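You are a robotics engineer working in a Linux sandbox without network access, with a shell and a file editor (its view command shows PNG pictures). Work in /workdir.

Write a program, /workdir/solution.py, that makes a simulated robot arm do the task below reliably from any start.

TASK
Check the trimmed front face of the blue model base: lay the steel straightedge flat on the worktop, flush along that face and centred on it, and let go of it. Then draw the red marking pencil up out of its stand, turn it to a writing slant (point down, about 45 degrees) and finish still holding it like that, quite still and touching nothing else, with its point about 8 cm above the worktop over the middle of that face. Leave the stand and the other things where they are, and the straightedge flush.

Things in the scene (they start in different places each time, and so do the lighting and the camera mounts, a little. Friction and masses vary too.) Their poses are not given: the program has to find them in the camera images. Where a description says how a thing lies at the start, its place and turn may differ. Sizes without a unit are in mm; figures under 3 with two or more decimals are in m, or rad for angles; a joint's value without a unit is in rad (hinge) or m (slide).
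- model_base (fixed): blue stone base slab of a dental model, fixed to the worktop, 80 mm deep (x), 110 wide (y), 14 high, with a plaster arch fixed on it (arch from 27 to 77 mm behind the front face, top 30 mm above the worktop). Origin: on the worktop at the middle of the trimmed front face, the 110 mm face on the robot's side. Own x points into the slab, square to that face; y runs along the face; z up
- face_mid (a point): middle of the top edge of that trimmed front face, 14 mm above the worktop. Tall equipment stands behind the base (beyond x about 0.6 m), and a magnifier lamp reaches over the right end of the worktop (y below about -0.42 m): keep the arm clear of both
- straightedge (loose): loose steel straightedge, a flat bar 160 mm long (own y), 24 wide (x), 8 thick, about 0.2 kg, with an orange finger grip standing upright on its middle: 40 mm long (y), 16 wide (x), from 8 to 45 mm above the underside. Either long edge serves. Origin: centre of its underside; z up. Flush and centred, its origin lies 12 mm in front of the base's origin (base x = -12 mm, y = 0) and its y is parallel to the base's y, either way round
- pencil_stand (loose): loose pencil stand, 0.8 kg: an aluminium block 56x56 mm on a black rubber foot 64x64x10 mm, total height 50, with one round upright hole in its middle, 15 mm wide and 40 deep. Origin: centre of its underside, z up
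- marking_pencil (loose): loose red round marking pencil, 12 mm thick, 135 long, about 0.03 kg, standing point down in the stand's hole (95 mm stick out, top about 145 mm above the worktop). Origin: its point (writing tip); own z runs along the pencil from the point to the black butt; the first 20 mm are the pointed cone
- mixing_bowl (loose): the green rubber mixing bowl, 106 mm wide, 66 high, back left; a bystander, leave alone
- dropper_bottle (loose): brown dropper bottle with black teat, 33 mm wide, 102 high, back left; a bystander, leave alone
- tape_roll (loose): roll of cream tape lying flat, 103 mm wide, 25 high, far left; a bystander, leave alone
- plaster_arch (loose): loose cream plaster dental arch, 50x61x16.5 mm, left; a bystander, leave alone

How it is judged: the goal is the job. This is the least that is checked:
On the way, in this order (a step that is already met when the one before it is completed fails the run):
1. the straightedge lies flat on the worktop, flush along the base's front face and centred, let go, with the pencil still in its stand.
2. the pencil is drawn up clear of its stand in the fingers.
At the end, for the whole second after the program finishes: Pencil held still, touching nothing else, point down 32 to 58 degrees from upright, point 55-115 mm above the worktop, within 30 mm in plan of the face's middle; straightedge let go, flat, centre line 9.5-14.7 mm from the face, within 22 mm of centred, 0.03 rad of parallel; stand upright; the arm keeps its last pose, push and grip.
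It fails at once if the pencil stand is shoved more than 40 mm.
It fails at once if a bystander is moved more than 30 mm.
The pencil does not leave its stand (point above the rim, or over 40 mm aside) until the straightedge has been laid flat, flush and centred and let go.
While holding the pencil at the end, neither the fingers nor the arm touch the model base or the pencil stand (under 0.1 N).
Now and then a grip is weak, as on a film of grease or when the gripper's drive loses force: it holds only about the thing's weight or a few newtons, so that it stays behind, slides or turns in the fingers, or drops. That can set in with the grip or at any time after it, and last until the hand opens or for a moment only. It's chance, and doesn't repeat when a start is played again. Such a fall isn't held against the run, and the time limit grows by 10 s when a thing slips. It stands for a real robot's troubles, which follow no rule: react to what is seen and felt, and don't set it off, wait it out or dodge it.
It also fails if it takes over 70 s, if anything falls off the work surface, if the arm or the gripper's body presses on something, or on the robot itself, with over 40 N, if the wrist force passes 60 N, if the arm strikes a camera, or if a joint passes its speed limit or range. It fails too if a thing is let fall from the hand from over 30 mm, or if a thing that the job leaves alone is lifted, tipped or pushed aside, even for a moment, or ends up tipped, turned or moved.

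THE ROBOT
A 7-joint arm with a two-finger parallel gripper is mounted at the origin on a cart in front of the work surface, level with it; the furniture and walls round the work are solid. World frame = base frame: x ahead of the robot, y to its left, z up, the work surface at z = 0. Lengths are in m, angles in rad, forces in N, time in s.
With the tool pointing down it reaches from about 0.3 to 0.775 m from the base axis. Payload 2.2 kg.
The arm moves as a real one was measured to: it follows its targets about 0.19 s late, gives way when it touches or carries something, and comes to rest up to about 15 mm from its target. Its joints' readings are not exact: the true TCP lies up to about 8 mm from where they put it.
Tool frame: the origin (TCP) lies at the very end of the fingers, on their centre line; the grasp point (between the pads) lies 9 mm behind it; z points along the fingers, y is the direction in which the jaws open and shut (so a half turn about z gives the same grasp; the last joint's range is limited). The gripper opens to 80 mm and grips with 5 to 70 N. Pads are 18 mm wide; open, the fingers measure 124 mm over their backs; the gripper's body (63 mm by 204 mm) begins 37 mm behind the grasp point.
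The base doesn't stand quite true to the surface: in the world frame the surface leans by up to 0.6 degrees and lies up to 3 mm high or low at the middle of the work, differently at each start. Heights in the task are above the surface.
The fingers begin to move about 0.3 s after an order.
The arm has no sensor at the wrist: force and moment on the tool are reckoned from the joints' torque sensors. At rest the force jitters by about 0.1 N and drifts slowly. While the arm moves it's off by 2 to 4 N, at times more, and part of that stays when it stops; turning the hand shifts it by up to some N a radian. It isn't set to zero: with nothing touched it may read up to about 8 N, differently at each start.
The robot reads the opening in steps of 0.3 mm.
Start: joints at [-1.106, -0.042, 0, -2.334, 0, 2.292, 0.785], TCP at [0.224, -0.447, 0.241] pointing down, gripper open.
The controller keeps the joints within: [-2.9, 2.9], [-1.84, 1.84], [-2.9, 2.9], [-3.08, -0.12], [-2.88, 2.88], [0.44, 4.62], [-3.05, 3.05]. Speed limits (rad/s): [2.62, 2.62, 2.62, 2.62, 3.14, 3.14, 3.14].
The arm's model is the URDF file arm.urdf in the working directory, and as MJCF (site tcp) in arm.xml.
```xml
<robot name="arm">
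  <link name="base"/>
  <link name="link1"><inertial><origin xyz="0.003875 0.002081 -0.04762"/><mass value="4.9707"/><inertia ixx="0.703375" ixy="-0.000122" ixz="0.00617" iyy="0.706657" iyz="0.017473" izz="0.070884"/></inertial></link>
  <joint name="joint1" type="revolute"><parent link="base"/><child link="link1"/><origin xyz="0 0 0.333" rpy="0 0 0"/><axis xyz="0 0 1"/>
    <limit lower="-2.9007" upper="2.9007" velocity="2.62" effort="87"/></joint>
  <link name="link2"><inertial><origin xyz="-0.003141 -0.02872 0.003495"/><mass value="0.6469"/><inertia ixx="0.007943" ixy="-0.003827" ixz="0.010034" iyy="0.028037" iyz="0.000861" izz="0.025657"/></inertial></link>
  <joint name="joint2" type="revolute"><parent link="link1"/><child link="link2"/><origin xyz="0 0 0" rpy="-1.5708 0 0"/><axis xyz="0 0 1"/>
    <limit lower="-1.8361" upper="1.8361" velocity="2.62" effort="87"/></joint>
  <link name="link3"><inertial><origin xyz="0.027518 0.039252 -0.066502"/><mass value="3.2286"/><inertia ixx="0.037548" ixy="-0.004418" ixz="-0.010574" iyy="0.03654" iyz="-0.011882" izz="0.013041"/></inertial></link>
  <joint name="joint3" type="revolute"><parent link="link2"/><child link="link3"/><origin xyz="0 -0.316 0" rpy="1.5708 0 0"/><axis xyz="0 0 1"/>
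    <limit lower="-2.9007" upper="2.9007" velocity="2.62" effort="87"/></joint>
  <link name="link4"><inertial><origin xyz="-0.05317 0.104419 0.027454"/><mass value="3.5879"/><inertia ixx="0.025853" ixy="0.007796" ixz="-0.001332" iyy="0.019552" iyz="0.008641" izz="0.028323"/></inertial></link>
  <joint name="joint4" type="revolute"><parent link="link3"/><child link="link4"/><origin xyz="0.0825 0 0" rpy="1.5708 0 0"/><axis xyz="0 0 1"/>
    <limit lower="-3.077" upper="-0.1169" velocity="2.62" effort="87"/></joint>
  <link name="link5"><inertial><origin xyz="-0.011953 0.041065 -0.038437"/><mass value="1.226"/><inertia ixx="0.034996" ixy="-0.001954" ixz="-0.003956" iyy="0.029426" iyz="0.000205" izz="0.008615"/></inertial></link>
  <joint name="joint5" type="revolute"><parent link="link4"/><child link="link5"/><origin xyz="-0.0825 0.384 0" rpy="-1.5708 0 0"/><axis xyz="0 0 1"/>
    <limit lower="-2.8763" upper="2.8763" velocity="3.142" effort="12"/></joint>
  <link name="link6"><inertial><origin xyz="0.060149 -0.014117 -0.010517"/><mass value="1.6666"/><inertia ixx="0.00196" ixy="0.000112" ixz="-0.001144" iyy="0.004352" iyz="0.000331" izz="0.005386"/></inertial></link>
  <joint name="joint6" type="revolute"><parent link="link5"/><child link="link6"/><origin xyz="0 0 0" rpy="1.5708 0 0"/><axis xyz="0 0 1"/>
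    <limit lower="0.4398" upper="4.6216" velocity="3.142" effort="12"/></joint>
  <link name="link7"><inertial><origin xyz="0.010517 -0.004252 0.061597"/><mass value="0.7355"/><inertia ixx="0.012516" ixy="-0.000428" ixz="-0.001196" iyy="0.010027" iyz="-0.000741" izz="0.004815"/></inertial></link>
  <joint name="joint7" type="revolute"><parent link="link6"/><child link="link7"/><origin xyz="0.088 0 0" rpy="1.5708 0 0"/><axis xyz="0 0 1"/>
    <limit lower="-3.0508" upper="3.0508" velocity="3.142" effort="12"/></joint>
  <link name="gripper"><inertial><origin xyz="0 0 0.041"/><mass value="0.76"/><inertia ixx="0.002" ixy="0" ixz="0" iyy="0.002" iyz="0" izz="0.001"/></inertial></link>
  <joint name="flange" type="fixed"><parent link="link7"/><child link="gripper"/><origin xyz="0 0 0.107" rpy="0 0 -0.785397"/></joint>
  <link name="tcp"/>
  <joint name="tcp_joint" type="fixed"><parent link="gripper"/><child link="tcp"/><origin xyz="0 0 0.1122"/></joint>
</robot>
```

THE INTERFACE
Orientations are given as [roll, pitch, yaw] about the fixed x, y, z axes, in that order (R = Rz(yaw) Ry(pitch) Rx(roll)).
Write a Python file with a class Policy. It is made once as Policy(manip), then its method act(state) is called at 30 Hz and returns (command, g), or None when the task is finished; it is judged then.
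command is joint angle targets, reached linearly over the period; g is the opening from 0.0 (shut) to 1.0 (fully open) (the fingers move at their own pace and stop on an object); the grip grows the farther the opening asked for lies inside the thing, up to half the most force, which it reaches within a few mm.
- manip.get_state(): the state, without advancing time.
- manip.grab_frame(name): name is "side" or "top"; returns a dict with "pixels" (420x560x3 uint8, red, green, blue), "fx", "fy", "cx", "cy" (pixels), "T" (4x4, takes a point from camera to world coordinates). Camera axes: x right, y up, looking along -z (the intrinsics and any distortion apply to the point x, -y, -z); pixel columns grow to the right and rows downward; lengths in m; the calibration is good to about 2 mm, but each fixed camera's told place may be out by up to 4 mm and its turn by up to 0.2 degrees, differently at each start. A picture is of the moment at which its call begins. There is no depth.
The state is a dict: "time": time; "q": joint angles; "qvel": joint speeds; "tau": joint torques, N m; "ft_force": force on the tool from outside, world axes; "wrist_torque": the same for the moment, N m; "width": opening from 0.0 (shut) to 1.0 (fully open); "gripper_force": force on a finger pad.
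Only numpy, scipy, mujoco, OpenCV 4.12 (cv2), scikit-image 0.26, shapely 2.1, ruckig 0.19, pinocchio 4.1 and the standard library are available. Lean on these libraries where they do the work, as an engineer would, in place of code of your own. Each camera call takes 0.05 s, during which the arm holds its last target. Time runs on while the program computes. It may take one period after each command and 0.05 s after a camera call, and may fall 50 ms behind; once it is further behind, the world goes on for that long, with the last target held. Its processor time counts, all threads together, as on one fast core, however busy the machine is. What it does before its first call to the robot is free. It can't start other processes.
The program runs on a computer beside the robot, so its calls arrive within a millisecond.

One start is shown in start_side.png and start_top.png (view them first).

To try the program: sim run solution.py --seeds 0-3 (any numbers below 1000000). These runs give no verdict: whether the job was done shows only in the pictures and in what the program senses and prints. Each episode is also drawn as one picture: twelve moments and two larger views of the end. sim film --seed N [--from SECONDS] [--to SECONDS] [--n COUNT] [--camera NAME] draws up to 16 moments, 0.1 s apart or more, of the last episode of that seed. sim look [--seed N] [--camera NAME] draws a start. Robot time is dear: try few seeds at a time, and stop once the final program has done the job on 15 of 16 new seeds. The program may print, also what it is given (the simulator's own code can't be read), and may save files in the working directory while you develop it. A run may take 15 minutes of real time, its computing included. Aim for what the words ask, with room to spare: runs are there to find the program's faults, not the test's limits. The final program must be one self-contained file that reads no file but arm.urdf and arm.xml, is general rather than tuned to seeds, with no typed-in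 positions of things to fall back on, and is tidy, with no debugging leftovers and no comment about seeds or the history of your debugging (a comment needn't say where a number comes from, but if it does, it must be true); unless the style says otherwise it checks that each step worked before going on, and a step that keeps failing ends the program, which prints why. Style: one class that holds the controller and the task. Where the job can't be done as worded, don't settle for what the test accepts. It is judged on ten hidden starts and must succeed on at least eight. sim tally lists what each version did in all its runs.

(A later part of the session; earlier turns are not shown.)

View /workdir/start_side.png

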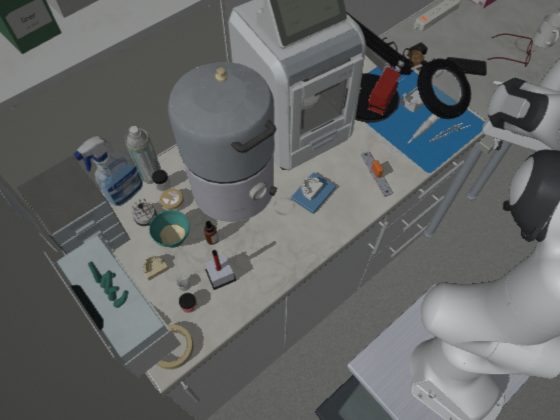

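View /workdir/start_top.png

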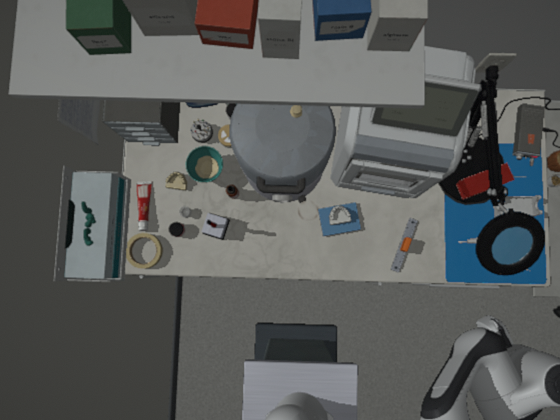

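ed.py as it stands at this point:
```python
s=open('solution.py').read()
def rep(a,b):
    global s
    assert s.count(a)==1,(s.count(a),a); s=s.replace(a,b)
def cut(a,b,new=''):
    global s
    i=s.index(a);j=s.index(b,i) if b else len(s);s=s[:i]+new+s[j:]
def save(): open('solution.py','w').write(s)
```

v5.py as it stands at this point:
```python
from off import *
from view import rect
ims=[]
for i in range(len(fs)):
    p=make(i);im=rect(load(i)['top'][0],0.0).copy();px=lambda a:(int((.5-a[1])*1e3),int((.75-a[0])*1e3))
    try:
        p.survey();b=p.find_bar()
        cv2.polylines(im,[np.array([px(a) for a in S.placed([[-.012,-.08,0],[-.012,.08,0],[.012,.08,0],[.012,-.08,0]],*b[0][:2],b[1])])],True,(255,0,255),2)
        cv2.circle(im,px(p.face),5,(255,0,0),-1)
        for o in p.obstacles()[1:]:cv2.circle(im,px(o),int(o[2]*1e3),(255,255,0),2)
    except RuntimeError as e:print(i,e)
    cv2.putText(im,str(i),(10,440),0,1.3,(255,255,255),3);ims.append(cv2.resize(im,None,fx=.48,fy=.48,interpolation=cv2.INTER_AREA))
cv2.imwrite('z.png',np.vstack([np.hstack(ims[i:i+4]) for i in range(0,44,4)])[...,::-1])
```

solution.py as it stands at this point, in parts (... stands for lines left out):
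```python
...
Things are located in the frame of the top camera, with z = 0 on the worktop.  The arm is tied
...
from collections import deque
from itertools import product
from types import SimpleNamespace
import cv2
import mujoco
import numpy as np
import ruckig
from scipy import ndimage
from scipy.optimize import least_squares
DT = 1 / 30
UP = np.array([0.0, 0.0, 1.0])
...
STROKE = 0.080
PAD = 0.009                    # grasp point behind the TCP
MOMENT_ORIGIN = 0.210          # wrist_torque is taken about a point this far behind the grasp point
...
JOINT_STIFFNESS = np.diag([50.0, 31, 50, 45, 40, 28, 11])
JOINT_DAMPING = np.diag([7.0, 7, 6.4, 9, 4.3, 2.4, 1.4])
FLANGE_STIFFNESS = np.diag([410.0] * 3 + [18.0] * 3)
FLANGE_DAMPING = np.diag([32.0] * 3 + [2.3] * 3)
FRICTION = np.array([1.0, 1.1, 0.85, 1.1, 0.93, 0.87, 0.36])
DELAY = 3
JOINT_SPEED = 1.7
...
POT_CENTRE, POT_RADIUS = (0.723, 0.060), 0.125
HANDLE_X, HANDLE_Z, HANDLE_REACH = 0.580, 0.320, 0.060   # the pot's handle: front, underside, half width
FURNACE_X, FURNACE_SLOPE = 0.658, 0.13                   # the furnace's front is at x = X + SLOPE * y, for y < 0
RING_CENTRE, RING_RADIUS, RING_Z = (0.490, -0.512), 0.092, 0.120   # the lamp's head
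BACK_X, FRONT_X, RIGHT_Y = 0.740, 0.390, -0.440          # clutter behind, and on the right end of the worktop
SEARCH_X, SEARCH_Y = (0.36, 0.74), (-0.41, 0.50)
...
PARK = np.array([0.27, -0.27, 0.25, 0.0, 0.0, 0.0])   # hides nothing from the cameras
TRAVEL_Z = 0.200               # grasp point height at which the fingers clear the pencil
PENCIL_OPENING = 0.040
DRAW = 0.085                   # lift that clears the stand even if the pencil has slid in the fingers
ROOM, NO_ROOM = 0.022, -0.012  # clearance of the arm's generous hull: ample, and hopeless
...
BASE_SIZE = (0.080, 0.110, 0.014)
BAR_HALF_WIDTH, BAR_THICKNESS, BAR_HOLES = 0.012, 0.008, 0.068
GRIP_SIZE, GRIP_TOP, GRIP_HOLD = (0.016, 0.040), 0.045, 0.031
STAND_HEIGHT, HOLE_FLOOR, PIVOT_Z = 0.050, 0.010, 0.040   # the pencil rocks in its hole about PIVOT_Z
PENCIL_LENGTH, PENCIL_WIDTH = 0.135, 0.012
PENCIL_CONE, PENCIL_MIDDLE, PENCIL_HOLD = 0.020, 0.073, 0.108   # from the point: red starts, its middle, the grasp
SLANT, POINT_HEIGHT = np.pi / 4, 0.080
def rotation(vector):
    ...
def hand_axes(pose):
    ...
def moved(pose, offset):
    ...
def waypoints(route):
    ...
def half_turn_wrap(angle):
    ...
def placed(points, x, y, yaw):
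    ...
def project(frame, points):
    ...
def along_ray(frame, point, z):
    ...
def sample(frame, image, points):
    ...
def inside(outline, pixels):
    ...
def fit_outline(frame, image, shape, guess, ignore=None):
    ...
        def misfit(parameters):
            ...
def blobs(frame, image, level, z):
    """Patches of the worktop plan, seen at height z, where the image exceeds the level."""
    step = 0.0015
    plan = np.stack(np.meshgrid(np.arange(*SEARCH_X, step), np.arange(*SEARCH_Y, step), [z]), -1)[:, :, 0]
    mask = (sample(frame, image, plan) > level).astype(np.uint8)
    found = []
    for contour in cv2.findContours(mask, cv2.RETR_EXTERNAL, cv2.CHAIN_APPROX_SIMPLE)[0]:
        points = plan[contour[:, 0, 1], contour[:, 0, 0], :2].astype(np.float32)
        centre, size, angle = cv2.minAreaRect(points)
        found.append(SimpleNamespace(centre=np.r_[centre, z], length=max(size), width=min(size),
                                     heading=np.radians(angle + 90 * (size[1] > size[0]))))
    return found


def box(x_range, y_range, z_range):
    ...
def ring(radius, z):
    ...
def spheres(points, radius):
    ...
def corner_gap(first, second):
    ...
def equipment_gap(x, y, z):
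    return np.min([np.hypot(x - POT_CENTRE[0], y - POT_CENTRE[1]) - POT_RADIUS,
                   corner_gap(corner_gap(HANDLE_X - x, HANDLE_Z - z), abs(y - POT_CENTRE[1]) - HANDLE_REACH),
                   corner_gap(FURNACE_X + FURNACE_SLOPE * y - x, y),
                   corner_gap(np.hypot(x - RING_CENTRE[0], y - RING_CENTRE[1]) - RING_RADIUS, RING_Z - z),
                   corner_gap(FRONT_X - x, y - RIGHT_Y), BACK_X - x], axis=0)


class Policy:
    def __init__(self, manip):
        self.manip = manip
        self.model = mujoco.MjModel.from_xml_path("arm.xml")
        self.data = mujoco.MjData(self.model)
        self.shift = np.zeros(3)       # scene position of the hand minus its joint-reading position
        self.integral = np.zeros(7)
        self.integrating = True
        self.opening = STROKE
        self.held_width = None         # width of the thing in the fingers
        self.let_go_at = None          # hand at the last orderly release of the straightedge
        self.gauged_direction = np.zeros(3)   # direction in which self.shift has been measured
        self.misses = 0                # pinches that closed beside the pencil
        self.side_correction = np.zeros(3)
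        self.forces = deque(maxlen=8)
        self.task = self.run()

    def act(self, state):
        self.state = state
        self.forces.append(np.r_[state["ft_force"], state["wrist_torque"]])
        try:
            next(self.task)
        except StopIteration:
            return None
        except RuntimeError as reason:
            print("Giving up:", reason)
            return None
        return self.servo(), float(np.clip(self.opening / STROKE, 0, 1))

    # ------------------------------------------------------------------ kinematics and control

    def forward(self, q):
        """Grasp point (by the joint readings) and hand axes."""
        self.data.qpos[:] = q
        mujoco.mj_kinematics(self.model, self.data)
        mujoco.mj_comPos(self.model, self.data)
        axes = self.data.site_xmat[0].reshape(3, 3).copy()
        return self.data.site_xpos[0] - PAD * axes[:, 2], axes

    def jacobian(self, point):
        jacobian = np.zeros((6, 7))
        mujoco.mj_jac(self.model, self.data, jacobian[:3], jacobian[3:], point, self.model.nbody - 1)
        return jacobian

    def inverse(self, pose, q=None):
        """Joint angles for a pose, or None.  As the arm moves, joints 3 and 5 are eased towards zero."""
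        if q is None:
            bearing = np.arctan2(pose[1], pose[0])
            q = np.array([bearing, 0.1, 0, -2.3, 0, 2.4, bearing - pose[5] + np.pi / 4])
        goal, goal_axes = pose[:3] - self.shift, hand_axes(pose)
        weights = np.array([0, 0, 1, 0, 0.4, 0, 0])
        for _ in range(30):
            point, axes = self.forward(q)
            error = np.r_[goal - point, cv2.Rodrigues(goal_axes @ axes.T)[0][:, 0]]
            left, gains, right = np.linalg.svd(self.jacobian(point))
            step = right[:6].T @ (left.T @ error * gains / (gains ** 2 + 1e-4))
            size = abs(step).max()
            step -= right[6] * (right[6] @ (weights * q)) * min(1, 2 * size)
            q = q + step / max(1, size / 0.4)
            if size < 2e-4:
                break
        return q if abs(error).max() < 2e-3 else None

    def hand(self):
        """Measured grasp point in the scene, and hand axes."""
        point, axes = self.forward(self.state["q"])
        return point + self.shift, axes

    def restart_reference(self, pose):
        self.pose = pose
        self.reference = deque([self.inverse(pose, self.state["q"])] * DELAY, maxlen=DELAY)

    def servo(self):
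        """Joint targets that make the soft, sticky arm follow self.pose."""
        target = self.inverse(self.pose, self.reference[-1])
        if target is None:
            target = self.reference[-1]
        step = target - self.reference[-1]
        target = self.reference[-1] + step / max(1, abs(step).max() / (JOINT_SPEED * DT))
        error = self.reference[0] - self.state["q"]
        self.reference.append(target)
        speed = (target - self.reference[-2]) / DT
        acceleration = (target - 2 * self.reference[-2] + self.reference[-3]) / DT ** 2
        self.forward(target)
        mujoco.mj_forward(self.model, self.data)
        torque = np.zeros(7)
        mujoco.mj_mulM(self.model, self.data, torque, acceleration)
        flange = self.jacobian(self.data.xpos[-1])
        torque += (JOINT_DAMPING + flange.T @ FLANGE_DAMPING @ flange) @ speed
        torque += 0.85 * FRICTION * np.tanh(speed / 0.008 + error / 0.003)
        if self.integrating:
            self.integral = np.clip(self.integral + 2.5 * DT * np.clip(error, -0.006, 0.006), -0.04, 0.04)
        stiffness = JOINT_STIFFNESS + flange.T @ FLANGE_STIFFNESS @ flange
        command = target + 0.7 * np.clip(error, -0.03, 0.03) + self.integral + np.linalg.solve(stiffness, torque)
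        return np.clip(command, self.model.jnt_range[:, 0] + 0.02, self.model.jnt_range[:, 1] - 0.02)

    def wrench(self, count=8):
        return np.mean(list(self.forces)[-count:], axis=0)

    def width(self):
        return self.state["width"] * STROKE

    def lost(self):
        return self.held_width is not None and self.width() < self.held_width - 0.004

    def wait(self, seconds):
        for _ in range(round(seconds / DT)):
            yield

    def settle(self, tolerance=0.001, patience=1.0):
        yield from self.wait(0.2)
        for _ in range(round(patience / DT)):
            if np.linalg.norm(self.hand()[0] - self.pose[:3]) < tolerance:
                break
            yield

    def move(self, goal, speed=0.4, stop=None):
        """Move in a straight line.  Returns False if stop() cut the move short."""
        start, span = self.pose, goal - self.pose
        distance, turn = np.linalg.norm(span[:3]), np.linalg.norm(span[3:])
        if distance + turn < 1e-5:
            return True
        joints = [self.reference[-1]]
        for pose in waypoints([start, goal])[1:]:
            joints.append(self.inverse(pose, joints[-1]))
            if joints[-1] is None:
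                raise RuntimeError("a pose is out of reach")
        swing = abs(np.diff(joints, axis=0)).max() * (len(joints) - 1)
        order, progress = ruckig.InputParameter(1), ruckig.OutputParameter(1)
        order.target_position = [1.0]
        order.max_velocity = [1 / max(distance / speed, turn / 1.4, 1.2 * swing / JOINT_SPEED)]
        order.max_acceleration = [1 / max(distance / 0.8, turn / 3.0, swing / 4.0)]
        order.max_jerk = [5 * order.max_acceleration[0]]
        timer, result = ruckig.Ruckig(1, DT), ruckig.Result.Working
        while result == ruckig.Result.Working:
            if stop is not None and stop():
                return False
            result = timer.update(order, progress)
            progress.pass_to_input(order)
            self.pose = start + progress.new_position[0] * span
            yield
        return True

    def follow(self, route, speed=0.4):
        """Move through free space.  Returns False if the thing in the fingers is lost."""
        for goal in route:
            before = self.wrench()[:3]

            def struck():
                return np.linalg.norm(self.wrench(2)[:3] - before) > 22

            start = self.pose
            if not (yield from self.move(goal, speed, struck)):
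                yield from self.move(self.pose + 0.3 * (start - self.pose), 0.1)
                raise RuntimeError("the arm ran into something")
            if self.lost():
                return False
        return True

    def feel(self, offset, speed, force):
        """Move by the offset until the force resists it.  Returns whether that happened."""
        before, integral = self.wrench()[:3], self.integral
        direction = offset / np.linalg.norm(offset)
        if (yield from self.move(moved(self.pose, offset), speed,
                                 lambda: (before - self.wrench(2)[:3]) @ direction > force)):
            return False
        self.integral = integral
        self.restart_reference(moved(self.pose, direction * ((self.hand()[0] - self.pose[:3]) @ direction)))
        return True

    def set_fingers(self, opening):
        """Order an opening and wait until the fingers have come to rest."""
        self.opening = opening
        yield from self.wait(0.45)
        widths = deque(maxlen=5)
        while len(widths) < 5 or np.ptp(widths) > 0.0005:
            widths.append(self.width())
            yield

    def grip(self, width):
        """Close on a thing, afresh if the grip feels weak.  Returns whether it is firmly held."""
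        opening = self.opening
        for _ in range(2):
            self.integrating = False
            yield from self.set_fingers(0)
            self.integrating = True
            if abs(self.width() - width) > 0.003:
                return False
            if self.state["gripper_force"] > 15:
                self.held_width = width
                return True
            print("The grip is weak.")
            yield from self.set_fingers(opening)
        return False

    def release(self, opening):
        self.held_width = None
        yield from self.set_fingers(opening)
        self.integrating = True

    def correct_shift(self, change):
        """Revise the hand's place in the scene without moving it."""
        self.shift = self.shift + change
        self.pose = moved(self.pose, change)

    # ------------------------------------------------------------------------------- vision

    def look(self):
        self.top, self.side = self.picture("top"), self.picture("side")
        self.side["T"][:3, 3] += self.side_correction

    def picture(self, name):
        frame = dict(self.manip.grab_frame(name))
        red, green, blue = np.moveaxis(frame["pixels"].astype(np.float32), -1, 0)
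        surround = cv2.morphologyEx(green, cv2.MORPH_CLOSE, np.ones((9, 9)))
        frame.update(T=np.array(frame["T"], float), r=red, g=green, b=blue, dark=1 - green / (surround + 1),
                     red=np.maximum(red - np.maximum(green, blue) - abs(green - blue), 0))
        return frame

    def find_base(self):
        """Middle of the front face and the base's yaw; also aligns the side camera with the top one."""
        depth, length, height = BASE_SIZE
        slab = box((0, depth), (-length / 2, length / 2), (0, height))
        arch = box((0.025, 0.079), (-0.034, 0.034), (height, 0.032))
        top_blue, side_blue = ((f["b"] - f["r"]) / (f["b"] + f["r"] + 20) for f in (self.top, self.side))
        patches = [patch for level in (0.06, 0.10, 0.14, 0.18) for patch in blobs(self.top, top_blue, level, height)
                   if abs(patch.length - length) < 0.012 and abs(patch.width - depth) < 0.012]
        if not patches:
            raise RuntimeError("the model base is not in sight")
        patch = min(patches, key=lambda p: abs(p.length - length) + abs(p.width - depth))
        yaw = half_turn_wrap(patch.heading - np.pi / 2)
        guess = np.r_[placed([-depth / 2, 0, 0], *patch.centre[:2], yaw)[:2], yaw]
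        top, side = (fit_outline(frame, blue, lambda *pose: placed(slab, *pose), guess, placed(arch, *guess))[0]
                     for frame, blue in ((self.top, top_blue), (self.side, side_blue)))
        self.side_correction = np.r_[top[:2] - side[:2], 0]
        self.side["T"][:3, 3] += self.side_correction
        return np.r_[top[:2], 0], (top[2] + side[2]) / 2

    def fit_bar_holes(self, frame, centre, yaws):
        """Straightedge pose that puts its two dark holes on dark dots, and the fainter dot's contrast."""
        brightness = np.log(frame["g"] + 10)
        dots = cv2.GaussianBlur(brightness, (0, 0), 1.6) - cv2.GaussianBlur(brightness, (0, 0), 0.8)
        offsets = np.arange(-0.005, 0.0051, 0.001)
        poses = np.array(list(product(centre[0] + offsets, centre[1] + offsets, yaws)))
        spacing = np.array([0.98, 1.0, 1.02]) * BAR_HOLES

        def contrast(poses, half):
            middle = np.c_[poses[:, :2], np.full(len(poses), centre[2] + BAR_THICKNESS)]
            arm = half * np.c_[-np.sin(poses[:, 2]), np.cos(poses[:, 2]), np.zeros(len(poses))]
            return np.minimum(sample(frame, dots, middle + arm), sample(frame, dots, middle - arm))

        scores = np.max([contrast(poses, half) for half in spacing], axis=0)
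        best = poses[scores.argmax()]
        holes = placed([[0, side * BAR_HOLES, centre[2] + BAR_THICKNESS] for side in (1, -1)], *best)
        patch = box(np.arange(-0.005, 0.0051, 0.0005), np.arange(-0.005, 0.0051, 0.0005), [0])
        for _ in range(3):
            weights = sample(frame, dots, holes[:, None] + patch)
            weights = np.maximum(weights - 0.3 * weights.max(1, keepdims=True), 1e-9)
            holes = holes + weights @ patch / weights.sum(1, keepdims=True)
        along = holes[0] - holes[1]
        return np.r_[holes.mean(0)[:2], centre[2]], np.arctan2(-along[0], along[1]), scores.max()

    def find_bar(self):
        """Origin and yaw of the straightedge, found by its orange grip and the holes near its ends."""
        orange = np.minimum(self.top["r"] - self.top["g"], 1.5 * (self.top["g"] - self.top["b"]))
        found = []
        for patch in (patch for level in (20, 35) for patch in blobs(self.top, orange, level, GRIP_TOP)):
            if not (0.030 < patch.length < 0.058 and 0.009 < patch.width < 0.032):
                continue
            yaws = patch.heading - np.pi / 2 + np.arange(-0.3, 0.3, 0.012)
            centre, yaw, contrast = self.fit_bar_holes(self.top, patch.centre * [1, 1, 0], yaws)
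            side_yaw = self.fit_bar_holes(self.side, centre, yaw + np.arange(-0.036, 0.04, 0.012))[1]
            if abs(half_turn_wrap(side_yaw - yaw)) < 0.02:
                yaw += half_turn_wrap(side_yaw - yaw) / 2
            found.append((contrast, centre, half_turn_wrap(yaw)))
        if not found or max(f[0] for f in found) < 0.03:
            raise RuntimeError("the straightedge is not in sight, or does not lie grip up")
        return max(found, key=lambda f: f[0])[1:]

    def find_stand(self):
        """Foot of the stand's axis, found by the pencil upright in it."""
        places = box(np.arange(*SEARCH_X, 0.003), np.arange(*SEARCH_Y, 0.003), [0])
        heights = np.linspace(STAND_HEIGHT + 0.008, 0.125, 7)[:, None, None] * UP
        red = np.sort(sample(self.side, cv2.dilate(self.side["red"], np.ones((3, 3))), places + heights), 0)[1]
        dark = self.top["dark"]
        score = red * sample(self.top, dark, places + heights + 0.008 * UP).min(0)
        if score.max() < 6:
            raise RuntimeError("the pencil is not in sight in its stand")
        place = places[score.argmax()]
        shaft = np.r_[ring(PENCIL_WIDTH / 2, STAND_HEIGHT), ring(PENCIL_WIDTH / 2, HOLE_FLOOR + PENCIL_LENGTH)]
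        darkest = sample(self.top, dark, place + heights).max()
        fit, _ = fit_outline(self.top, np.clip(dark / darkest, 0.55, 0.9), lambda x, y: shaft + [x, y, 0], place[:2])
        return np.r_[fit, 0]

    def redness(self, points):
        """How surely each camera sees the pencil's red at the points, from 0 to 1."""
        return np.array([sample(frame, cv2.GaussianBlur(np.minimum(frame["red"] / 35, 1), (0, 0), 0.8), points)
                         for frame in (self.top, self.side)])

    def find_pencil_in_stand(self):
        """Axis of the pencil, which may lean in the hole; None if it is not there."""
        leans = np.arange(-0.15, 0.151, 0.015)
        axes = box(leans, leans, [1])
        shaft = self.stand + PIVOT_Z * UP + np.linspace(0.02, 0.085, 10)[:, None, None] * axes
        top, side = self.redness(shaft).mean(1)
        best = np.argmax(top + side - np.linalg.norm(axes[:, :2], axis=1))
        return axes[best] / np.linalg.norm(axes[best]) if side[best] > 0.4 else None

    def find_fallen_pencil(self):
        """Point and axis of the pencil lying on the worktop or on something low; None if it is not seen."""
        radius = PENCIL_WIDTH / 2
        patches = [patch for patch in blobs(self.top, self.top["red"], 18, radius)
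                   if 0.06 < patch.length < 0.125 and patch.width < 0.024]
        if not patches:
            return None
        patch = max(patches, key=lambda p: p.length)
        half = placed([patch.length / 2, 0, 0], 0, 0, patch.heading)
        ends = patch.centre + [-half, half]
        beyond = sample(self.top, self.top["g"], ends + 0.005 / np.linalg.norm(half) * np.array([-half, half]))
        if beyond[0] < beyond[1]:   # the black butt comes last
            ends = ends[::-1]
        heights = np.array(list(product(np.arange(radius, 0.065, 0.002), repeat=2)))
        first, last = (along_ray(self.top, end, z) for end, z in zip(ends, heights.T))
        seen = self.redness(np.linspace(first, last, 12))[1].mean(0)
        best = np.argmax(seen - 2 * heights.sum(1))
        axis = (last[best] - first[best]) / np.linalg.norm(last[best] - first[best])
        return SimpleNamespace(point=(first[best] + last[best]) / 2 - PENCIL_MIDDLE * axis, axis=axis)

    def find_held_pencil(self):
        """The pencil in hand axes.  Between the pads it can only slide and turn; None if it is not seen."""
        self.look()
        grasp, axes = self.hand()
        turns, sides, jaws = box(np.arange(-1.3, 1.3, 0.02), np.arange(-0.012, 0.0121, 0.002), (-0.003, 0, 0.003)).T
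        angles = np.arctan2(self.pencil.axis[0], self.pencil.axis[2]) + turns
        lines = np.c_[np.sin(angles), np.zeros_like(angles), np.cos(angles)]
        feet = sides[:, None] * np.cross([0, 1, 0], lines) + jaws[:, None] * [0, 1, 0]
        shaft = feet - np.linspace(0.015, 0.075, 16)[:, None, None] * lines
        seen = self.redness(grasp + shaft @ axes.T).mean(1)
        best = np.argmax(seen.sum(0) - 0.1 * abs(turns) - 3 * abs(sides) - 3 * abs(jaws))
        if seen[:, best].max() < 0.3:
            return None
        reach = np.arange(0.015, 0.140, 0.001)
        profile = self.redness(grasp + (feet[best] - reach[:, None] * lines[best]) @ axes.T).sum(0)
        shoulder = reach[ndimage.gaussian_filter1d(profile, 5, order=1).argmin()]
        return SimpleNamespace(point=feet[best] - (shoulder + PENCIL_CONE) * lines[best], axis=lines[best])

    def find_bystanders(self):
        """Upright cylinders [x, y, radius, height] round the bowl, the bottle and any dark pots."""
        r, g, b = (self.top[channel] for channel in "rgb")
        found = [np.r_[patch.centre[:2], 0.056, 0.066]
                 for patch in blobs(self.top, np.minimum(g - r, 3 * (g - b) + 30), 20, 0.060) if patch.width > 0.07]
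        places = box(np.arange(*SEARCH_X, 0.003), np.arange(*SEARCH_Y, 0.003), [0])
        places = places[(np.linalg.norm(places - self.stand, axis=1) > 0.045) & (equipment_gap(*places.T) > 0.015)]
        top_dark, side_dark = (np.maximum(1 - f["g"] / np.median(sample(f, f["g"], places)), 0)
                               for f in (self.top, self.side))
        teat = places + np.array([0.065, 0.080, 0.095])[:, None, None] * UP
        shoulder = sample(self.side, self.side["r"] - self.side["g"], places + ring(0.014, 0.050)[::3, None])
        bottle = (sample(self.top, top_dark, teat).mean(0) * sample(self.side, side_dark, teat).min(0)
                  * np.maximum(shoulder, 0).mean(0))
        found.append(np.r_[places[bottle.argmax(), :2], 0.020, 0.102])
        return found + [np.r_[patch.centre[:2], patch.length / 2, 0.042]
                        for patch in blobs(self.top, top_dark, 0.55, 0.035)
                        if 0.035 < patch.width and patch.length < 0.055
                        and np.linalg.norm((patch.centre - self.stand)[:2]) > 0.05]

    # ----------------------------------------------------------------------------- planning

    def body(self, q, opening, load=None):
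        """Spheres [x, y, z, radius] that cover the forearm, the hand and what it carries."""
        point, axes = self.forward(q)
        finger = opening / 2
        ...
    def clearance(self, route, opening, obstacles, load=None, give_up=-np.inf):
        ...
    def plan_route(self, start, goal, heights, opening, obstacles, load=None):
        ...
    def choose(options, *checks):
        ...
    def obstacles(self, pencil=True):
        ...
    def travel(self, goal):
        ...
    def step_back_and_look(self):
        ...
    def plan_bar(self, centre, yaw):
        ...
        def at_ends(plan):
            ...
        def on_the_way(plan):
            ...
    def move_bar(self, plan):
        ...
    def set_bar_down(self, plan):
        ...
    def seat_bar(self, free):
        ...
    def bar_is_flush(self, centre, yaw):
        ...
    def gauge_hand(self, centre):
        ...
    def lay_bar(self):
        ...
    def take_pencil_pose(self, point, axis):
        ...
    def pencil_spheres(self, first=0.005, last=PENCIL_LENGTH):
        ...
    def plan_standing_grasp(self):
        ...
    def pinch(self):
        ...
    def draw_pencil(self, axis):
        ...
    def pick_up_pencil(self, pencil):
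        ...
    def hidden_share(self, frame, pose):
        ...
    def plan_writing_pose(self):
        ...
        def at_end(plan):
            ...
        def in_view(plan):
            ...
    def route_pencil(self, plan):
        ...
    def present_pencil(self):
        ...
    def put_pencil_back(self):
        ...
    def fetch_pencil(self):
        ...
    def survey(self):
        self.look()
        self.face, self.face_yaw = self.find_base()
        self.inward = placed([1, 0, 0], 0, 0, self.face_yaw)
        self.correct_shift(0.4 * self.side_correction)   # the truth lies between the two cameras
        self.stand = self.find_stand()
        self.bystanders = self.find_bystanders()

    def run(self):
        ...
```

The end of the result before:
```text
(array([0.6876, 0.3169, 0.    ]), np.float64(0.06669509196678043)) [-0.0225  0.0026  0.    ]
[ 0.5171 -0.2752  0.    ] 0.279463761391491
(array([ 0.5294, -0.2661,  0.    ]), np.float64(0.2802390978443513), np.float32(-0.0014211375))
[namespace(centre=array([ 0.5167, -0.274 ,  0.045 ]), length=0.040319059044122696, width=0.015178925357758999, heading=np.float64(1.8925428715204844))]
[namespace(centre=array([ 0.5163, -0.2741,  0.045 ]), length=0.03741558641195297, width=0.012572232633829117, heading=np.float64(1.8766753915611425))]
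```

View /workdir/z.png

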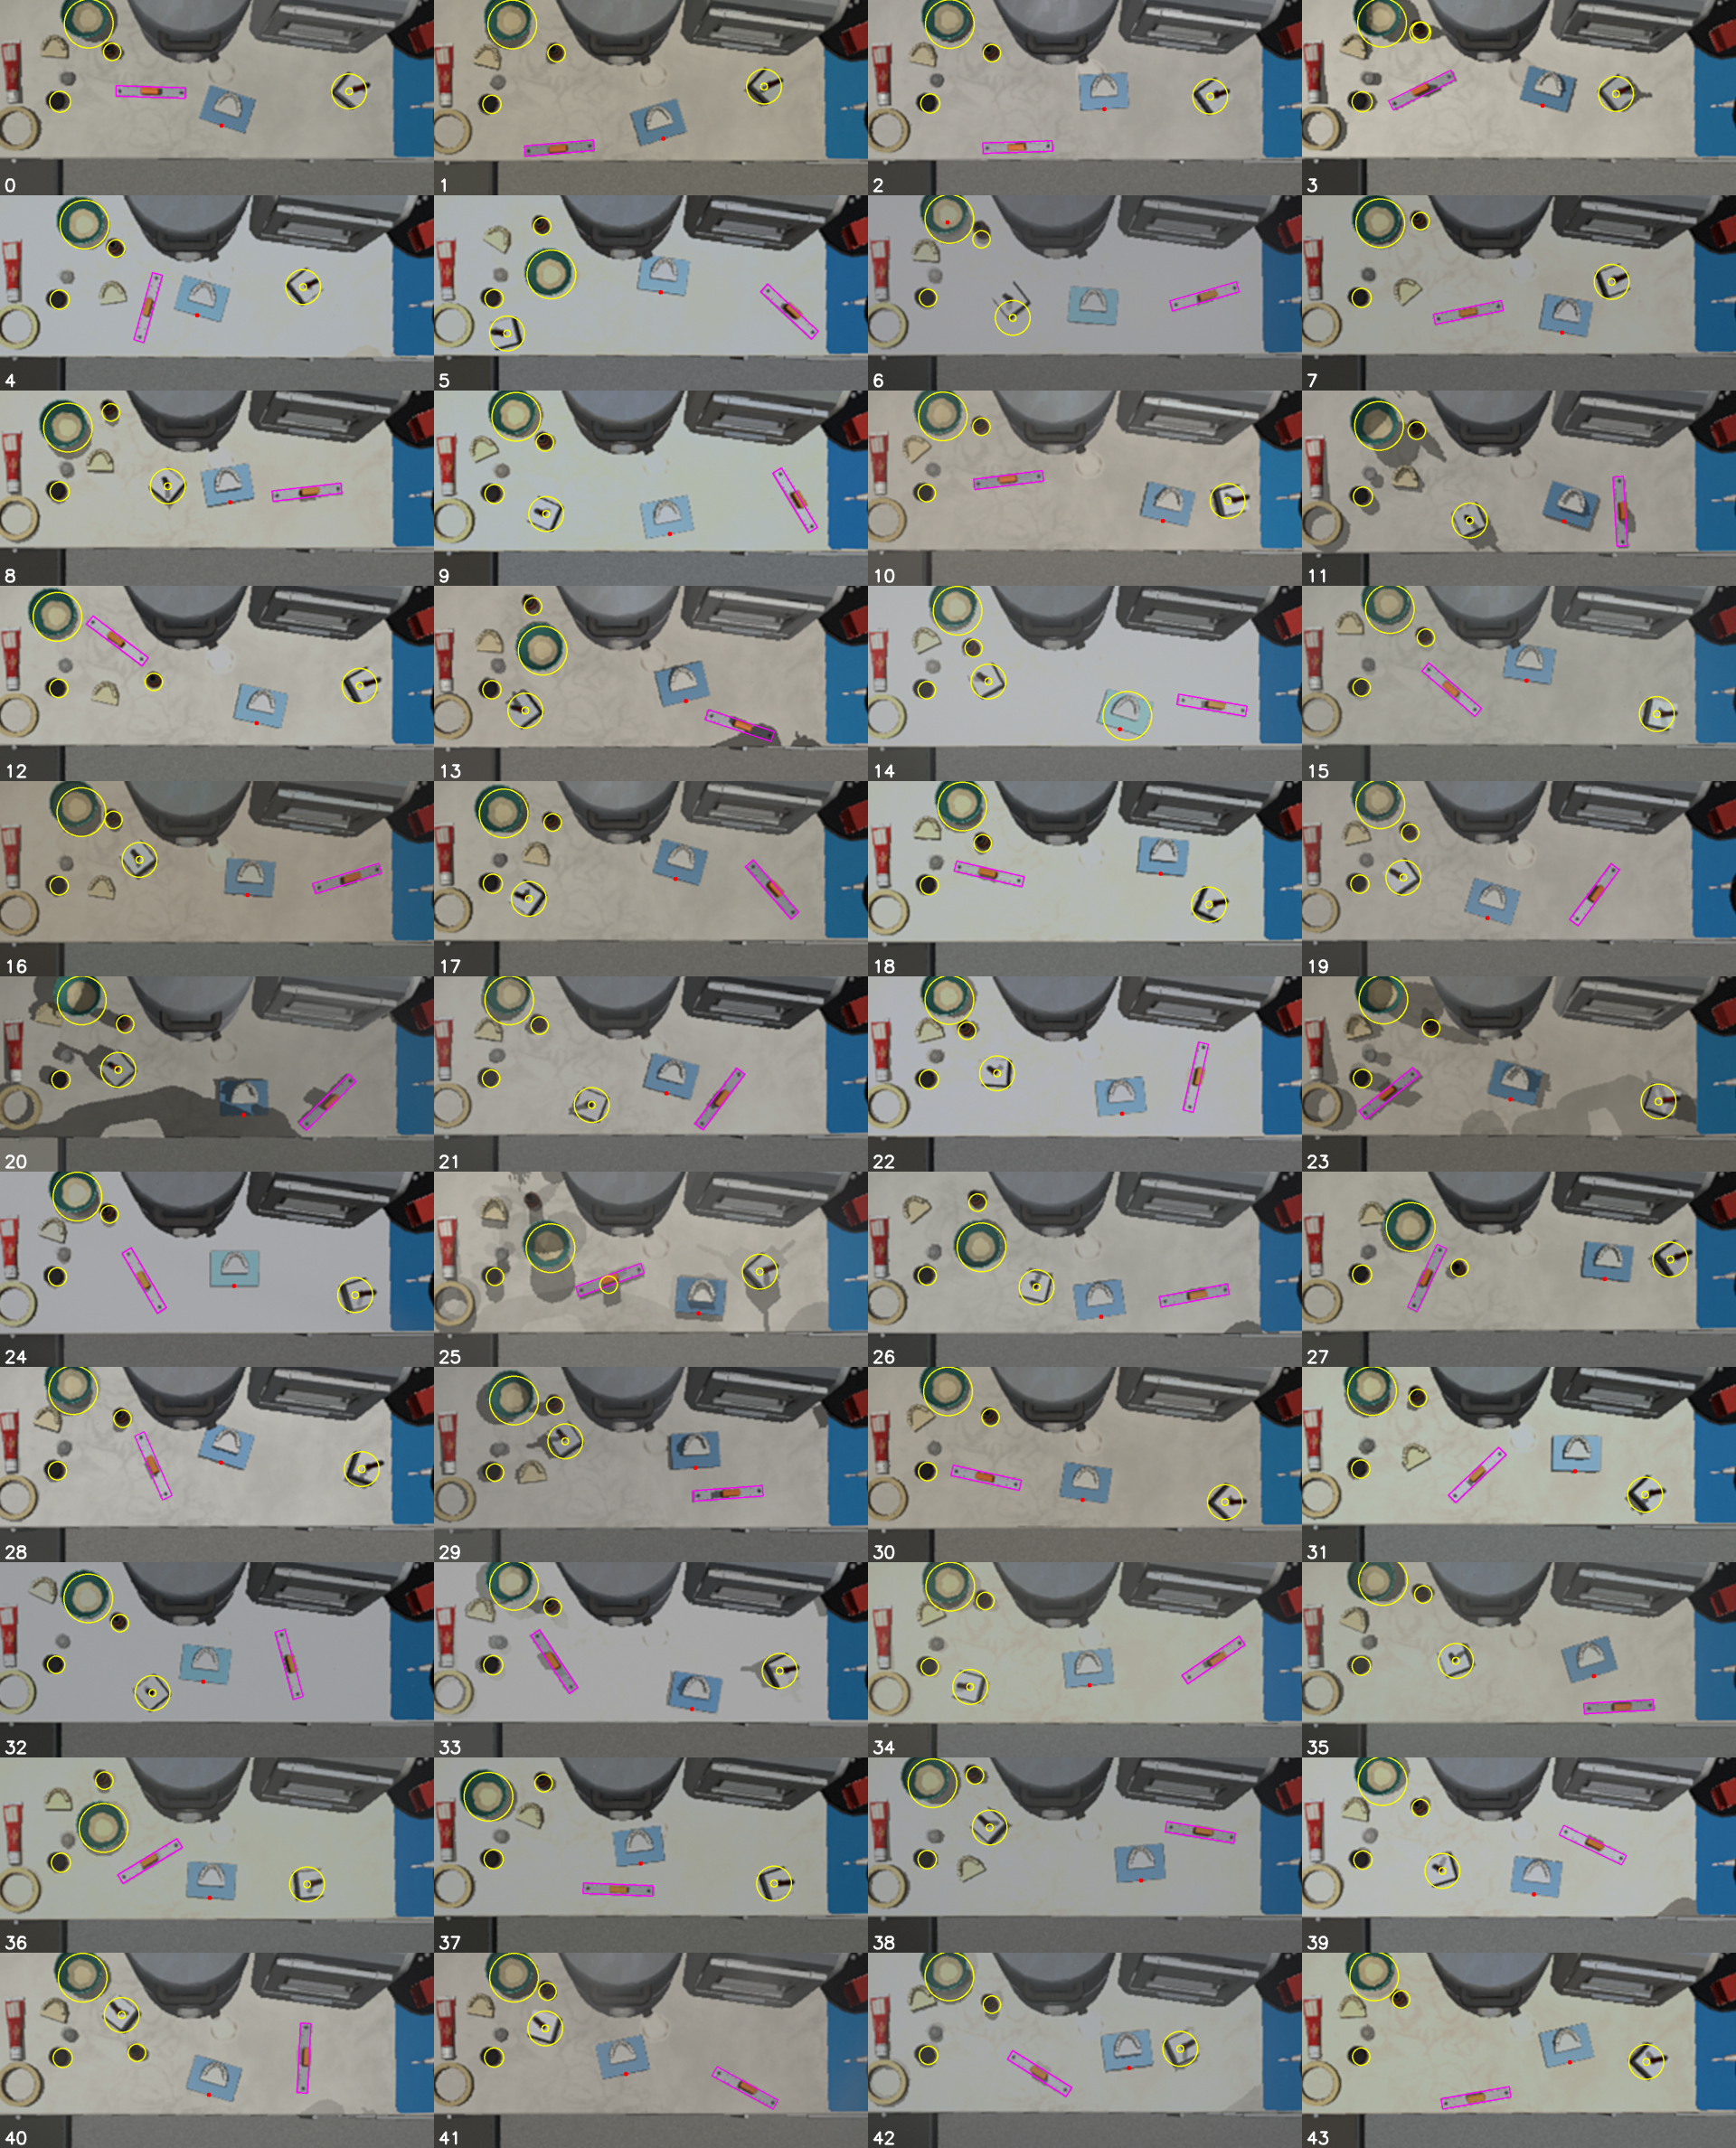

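```bash
cd /workdir; python3 - <<'E'
from ed import rep,cut,save
rep('''        found.append(SimpleNamespace(centre=np.r_[centre, z], length=max(size), width=min(size),
''','''        fill = cv2.contourArea(cv2.convexHull(points)) / (size[0] * size[1] + 1e-9)
        found.append(SimpleNamespace(centre=np.r_[centre, z], length=max(size), width=min(size), fill=fill,
''')
rep("abs(patch.width - depth) < 0.012]","abs(patch.width - depth) < 0.012 and patch.fill > 0.9]")
rep("key=lambda p: abs(p.length - length) + abs(p.width - depth))","key=lambda p: abs(p.length - length) + abs(p.width - depth) - 0.1 * p.fill)")
rep("(0.06, 0.10, 0.14, 0.18)","(0.03, 0.06, 0.10, 0.14, 0.18)")
cut("    def find_bystanders","        top_dark, side_dark",'''    def find_bystanders(self, known):
        """Upright cylinders [x, y, radius, height] round the bowl, the bottle and any dark jar."""
        def unclaimed(points):
            return np.all([np.linalg.norm((points - spot)[..., :2], axis=-1) > 0.045 for spot in known], axis=0)

        r, g, b = (self.top[channel] for channel in "rgb")
        bowls = [np.r_[patch.centre[:2], 0.056, 0.066]
                 for patch in blobs(self.top, np.minimum(g - r, 3 * (g - b) + 30), 20, 0.060)
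                 if patch.width > 0.07 and unclaimed(patch.centre)]
        places = box(np.arange(*SEARCH_X, 0.003), np.arange(*SEARCH_Y, 0.003), [0])
        places = places[unclaimed(places) & (equipment_gap(*places.T) > 0.015)]
''')
cut("        found.append(np.r_[places[bottle","    # ----------------------------------------------------------------------------- planning",'''        jars = [np.r_[patch.centre[:2], patch.length / 2, 0.042] for patch in blobs(self.top, top_dark, 0.55, 0.035)
                if 0.035 < patch.width and patch.length < 0.055 and unclaimed(patch.centre)]
        return bowls + jars + [np.r_[places[bottle.argmax(), :2], 0.020, 0.102]]

''')
rep("self.find_bystanders()","self.find_bystanders([self.stand, self.find_bar()[0], self.face + 0.04 * self.inward])")
rep('''        self.side_correction = np.r_[top[:2] - side[:2], 0]
''','''        if np.linalg.norm(top[:2] - side[:2]) > 0.025 or abs(top[2] - side[2]) > 0.05:
            raise RuntimeError("the cameras disagree about the model base")
        self.side_correction = np.r_[top[:2] - side[:2], 0]
''')
save()
E
python3 v5.py; cp z.png z2.png; OMP_NUM_THREADS=1 python3 off.py 0 | cut -c1-150 | sed 's/corr.*bar/bar/'
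```

View /workdir/z2.png

```text
0 face [ 0.4609 -0.0104] -0.318 bar [0.5379 0.1527 0.    ] -0.027 stand [ 0.5398 -0.3041] 3 0.23
   bar w 0.04 True lean -0.35 yaws -0.03 -0.32 room [0.038, 0.034] h 0.076 lane 0.54 0.07
   pen [ 0.   -0.35 -0.4 ] 0.008 0.01 end [ 0.4956  0.057   0.1569 -0.7945 -0.3291 -0.4   ] 0.008 [0.375, 1.0] 0.97
1 face [ 0.4305 -0.0281] 0.296 bar [0.4086 0.211  0.    ] 0.083 stand [ 0.5503 -0.26  ] 3 0.24
   bar w 0.04 True lean 0.0 yaws 0.08 0.3 room [0.039, 0.039] h 0.076 lane 0.41 0.02
   pen [ 0.   -0.35 -0.  ] -0.003 0.0 end [ 0.4362  0.0475  0.1569 -0.7945 -0.3291 -0.    ] -0.003 [0.375, 1.0] 1.02
2 face [ 0.4989 -0.0448] 0.056 bar [0.4113 0.1549 0.    ] 0.033 stand [ 0.527  -0.2884] 3 0.24
   bar w 0.04 True lean 0.0 yaws 0.03 0.06 room [0.039, 0.039] h 0.076 lane 0.41 0.02
   pen [ 0.   -0.35 -0.  ] -0.009 0.0 end [ 0.5046  0.0307  0.1569 -0.7945 -0.3291 -0.    ] -0.009 [0.5, 1.0] 1.57
3 face [ 0.5067 -0.0549] -0.266 bar [0.5421 0.2233 0.    ] 0.456 stand [ 0.534  -0.2235] 4 0.28
   bar w 0.04 True lean 0.0 yaws 0.46 -0.27 room [0.02, 0.039] h 0.076 lane 0.51 0.03
   pen [ 0.   -0.35 -0.  ] -0.001 0.0 end [ 0.5124  0.0207  0.1569 -0.7945 -0.3291 -0.    ] -0.001 [0.5, 1.0] 1.29
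4 face [0.473  0.0458] -0.275 bar [0.4912 0.1585 0.    ] 1.302 stand [ 0.539 -0.198] 3 0.24
   bar w 0.04 True lean 0.0 yaws 1.3 2.87 room [0.024, 0.039] h 0.076 lane 0.49 0.03
   pen [ 0.   -0.35 -0.  ] 0.003 0.0 end [ 0.4787  0.1214  0.1569 -0.7945 -0.3291 -0.    ] 0.003 [0.25, 1.0] 1.19
5 face [ 0.526  -0.0228] -0.135 bar [ 0.482  -0.3189  0.    ] -0.75 stand [0.4313 0.3311] 3 0.25
   bar w 0.04 True lean 0.0 yaws -0.75 -0.13 room [0.025, 0.037] h 0.076 lane 0.48 0.02
Traceback (most recent call last):
  File "/workdir/off.py", line 18, in <module>
    p.pencil=S.SimpleNamespace(point=-.108*S.UP@ax,axis=S.UP@ax);p.pose=S.moved(g,.085*S.UP);e=p.plan_writing_pose();r=e.route;room=p.route_pencil(e)
                                                                                               ~~~~~~~~~~~~~~~~~~~^^
  File "/workdir/solution.py", line 883, in plan_writing_pose
    return self.choose(options, at_end, in_view, self.route_pencil)
           ~~~~~~~~~~~^^^^^^^^^^^^^^^^^^^^^^^^^^^^^^^^^^^^^^^^^^^^^
  File "/workdir/solution.py", line 629, in choose
    raise RuntimeError("there is no clear way for the arm")
RuntimeError: there is no clear way for the arm
```

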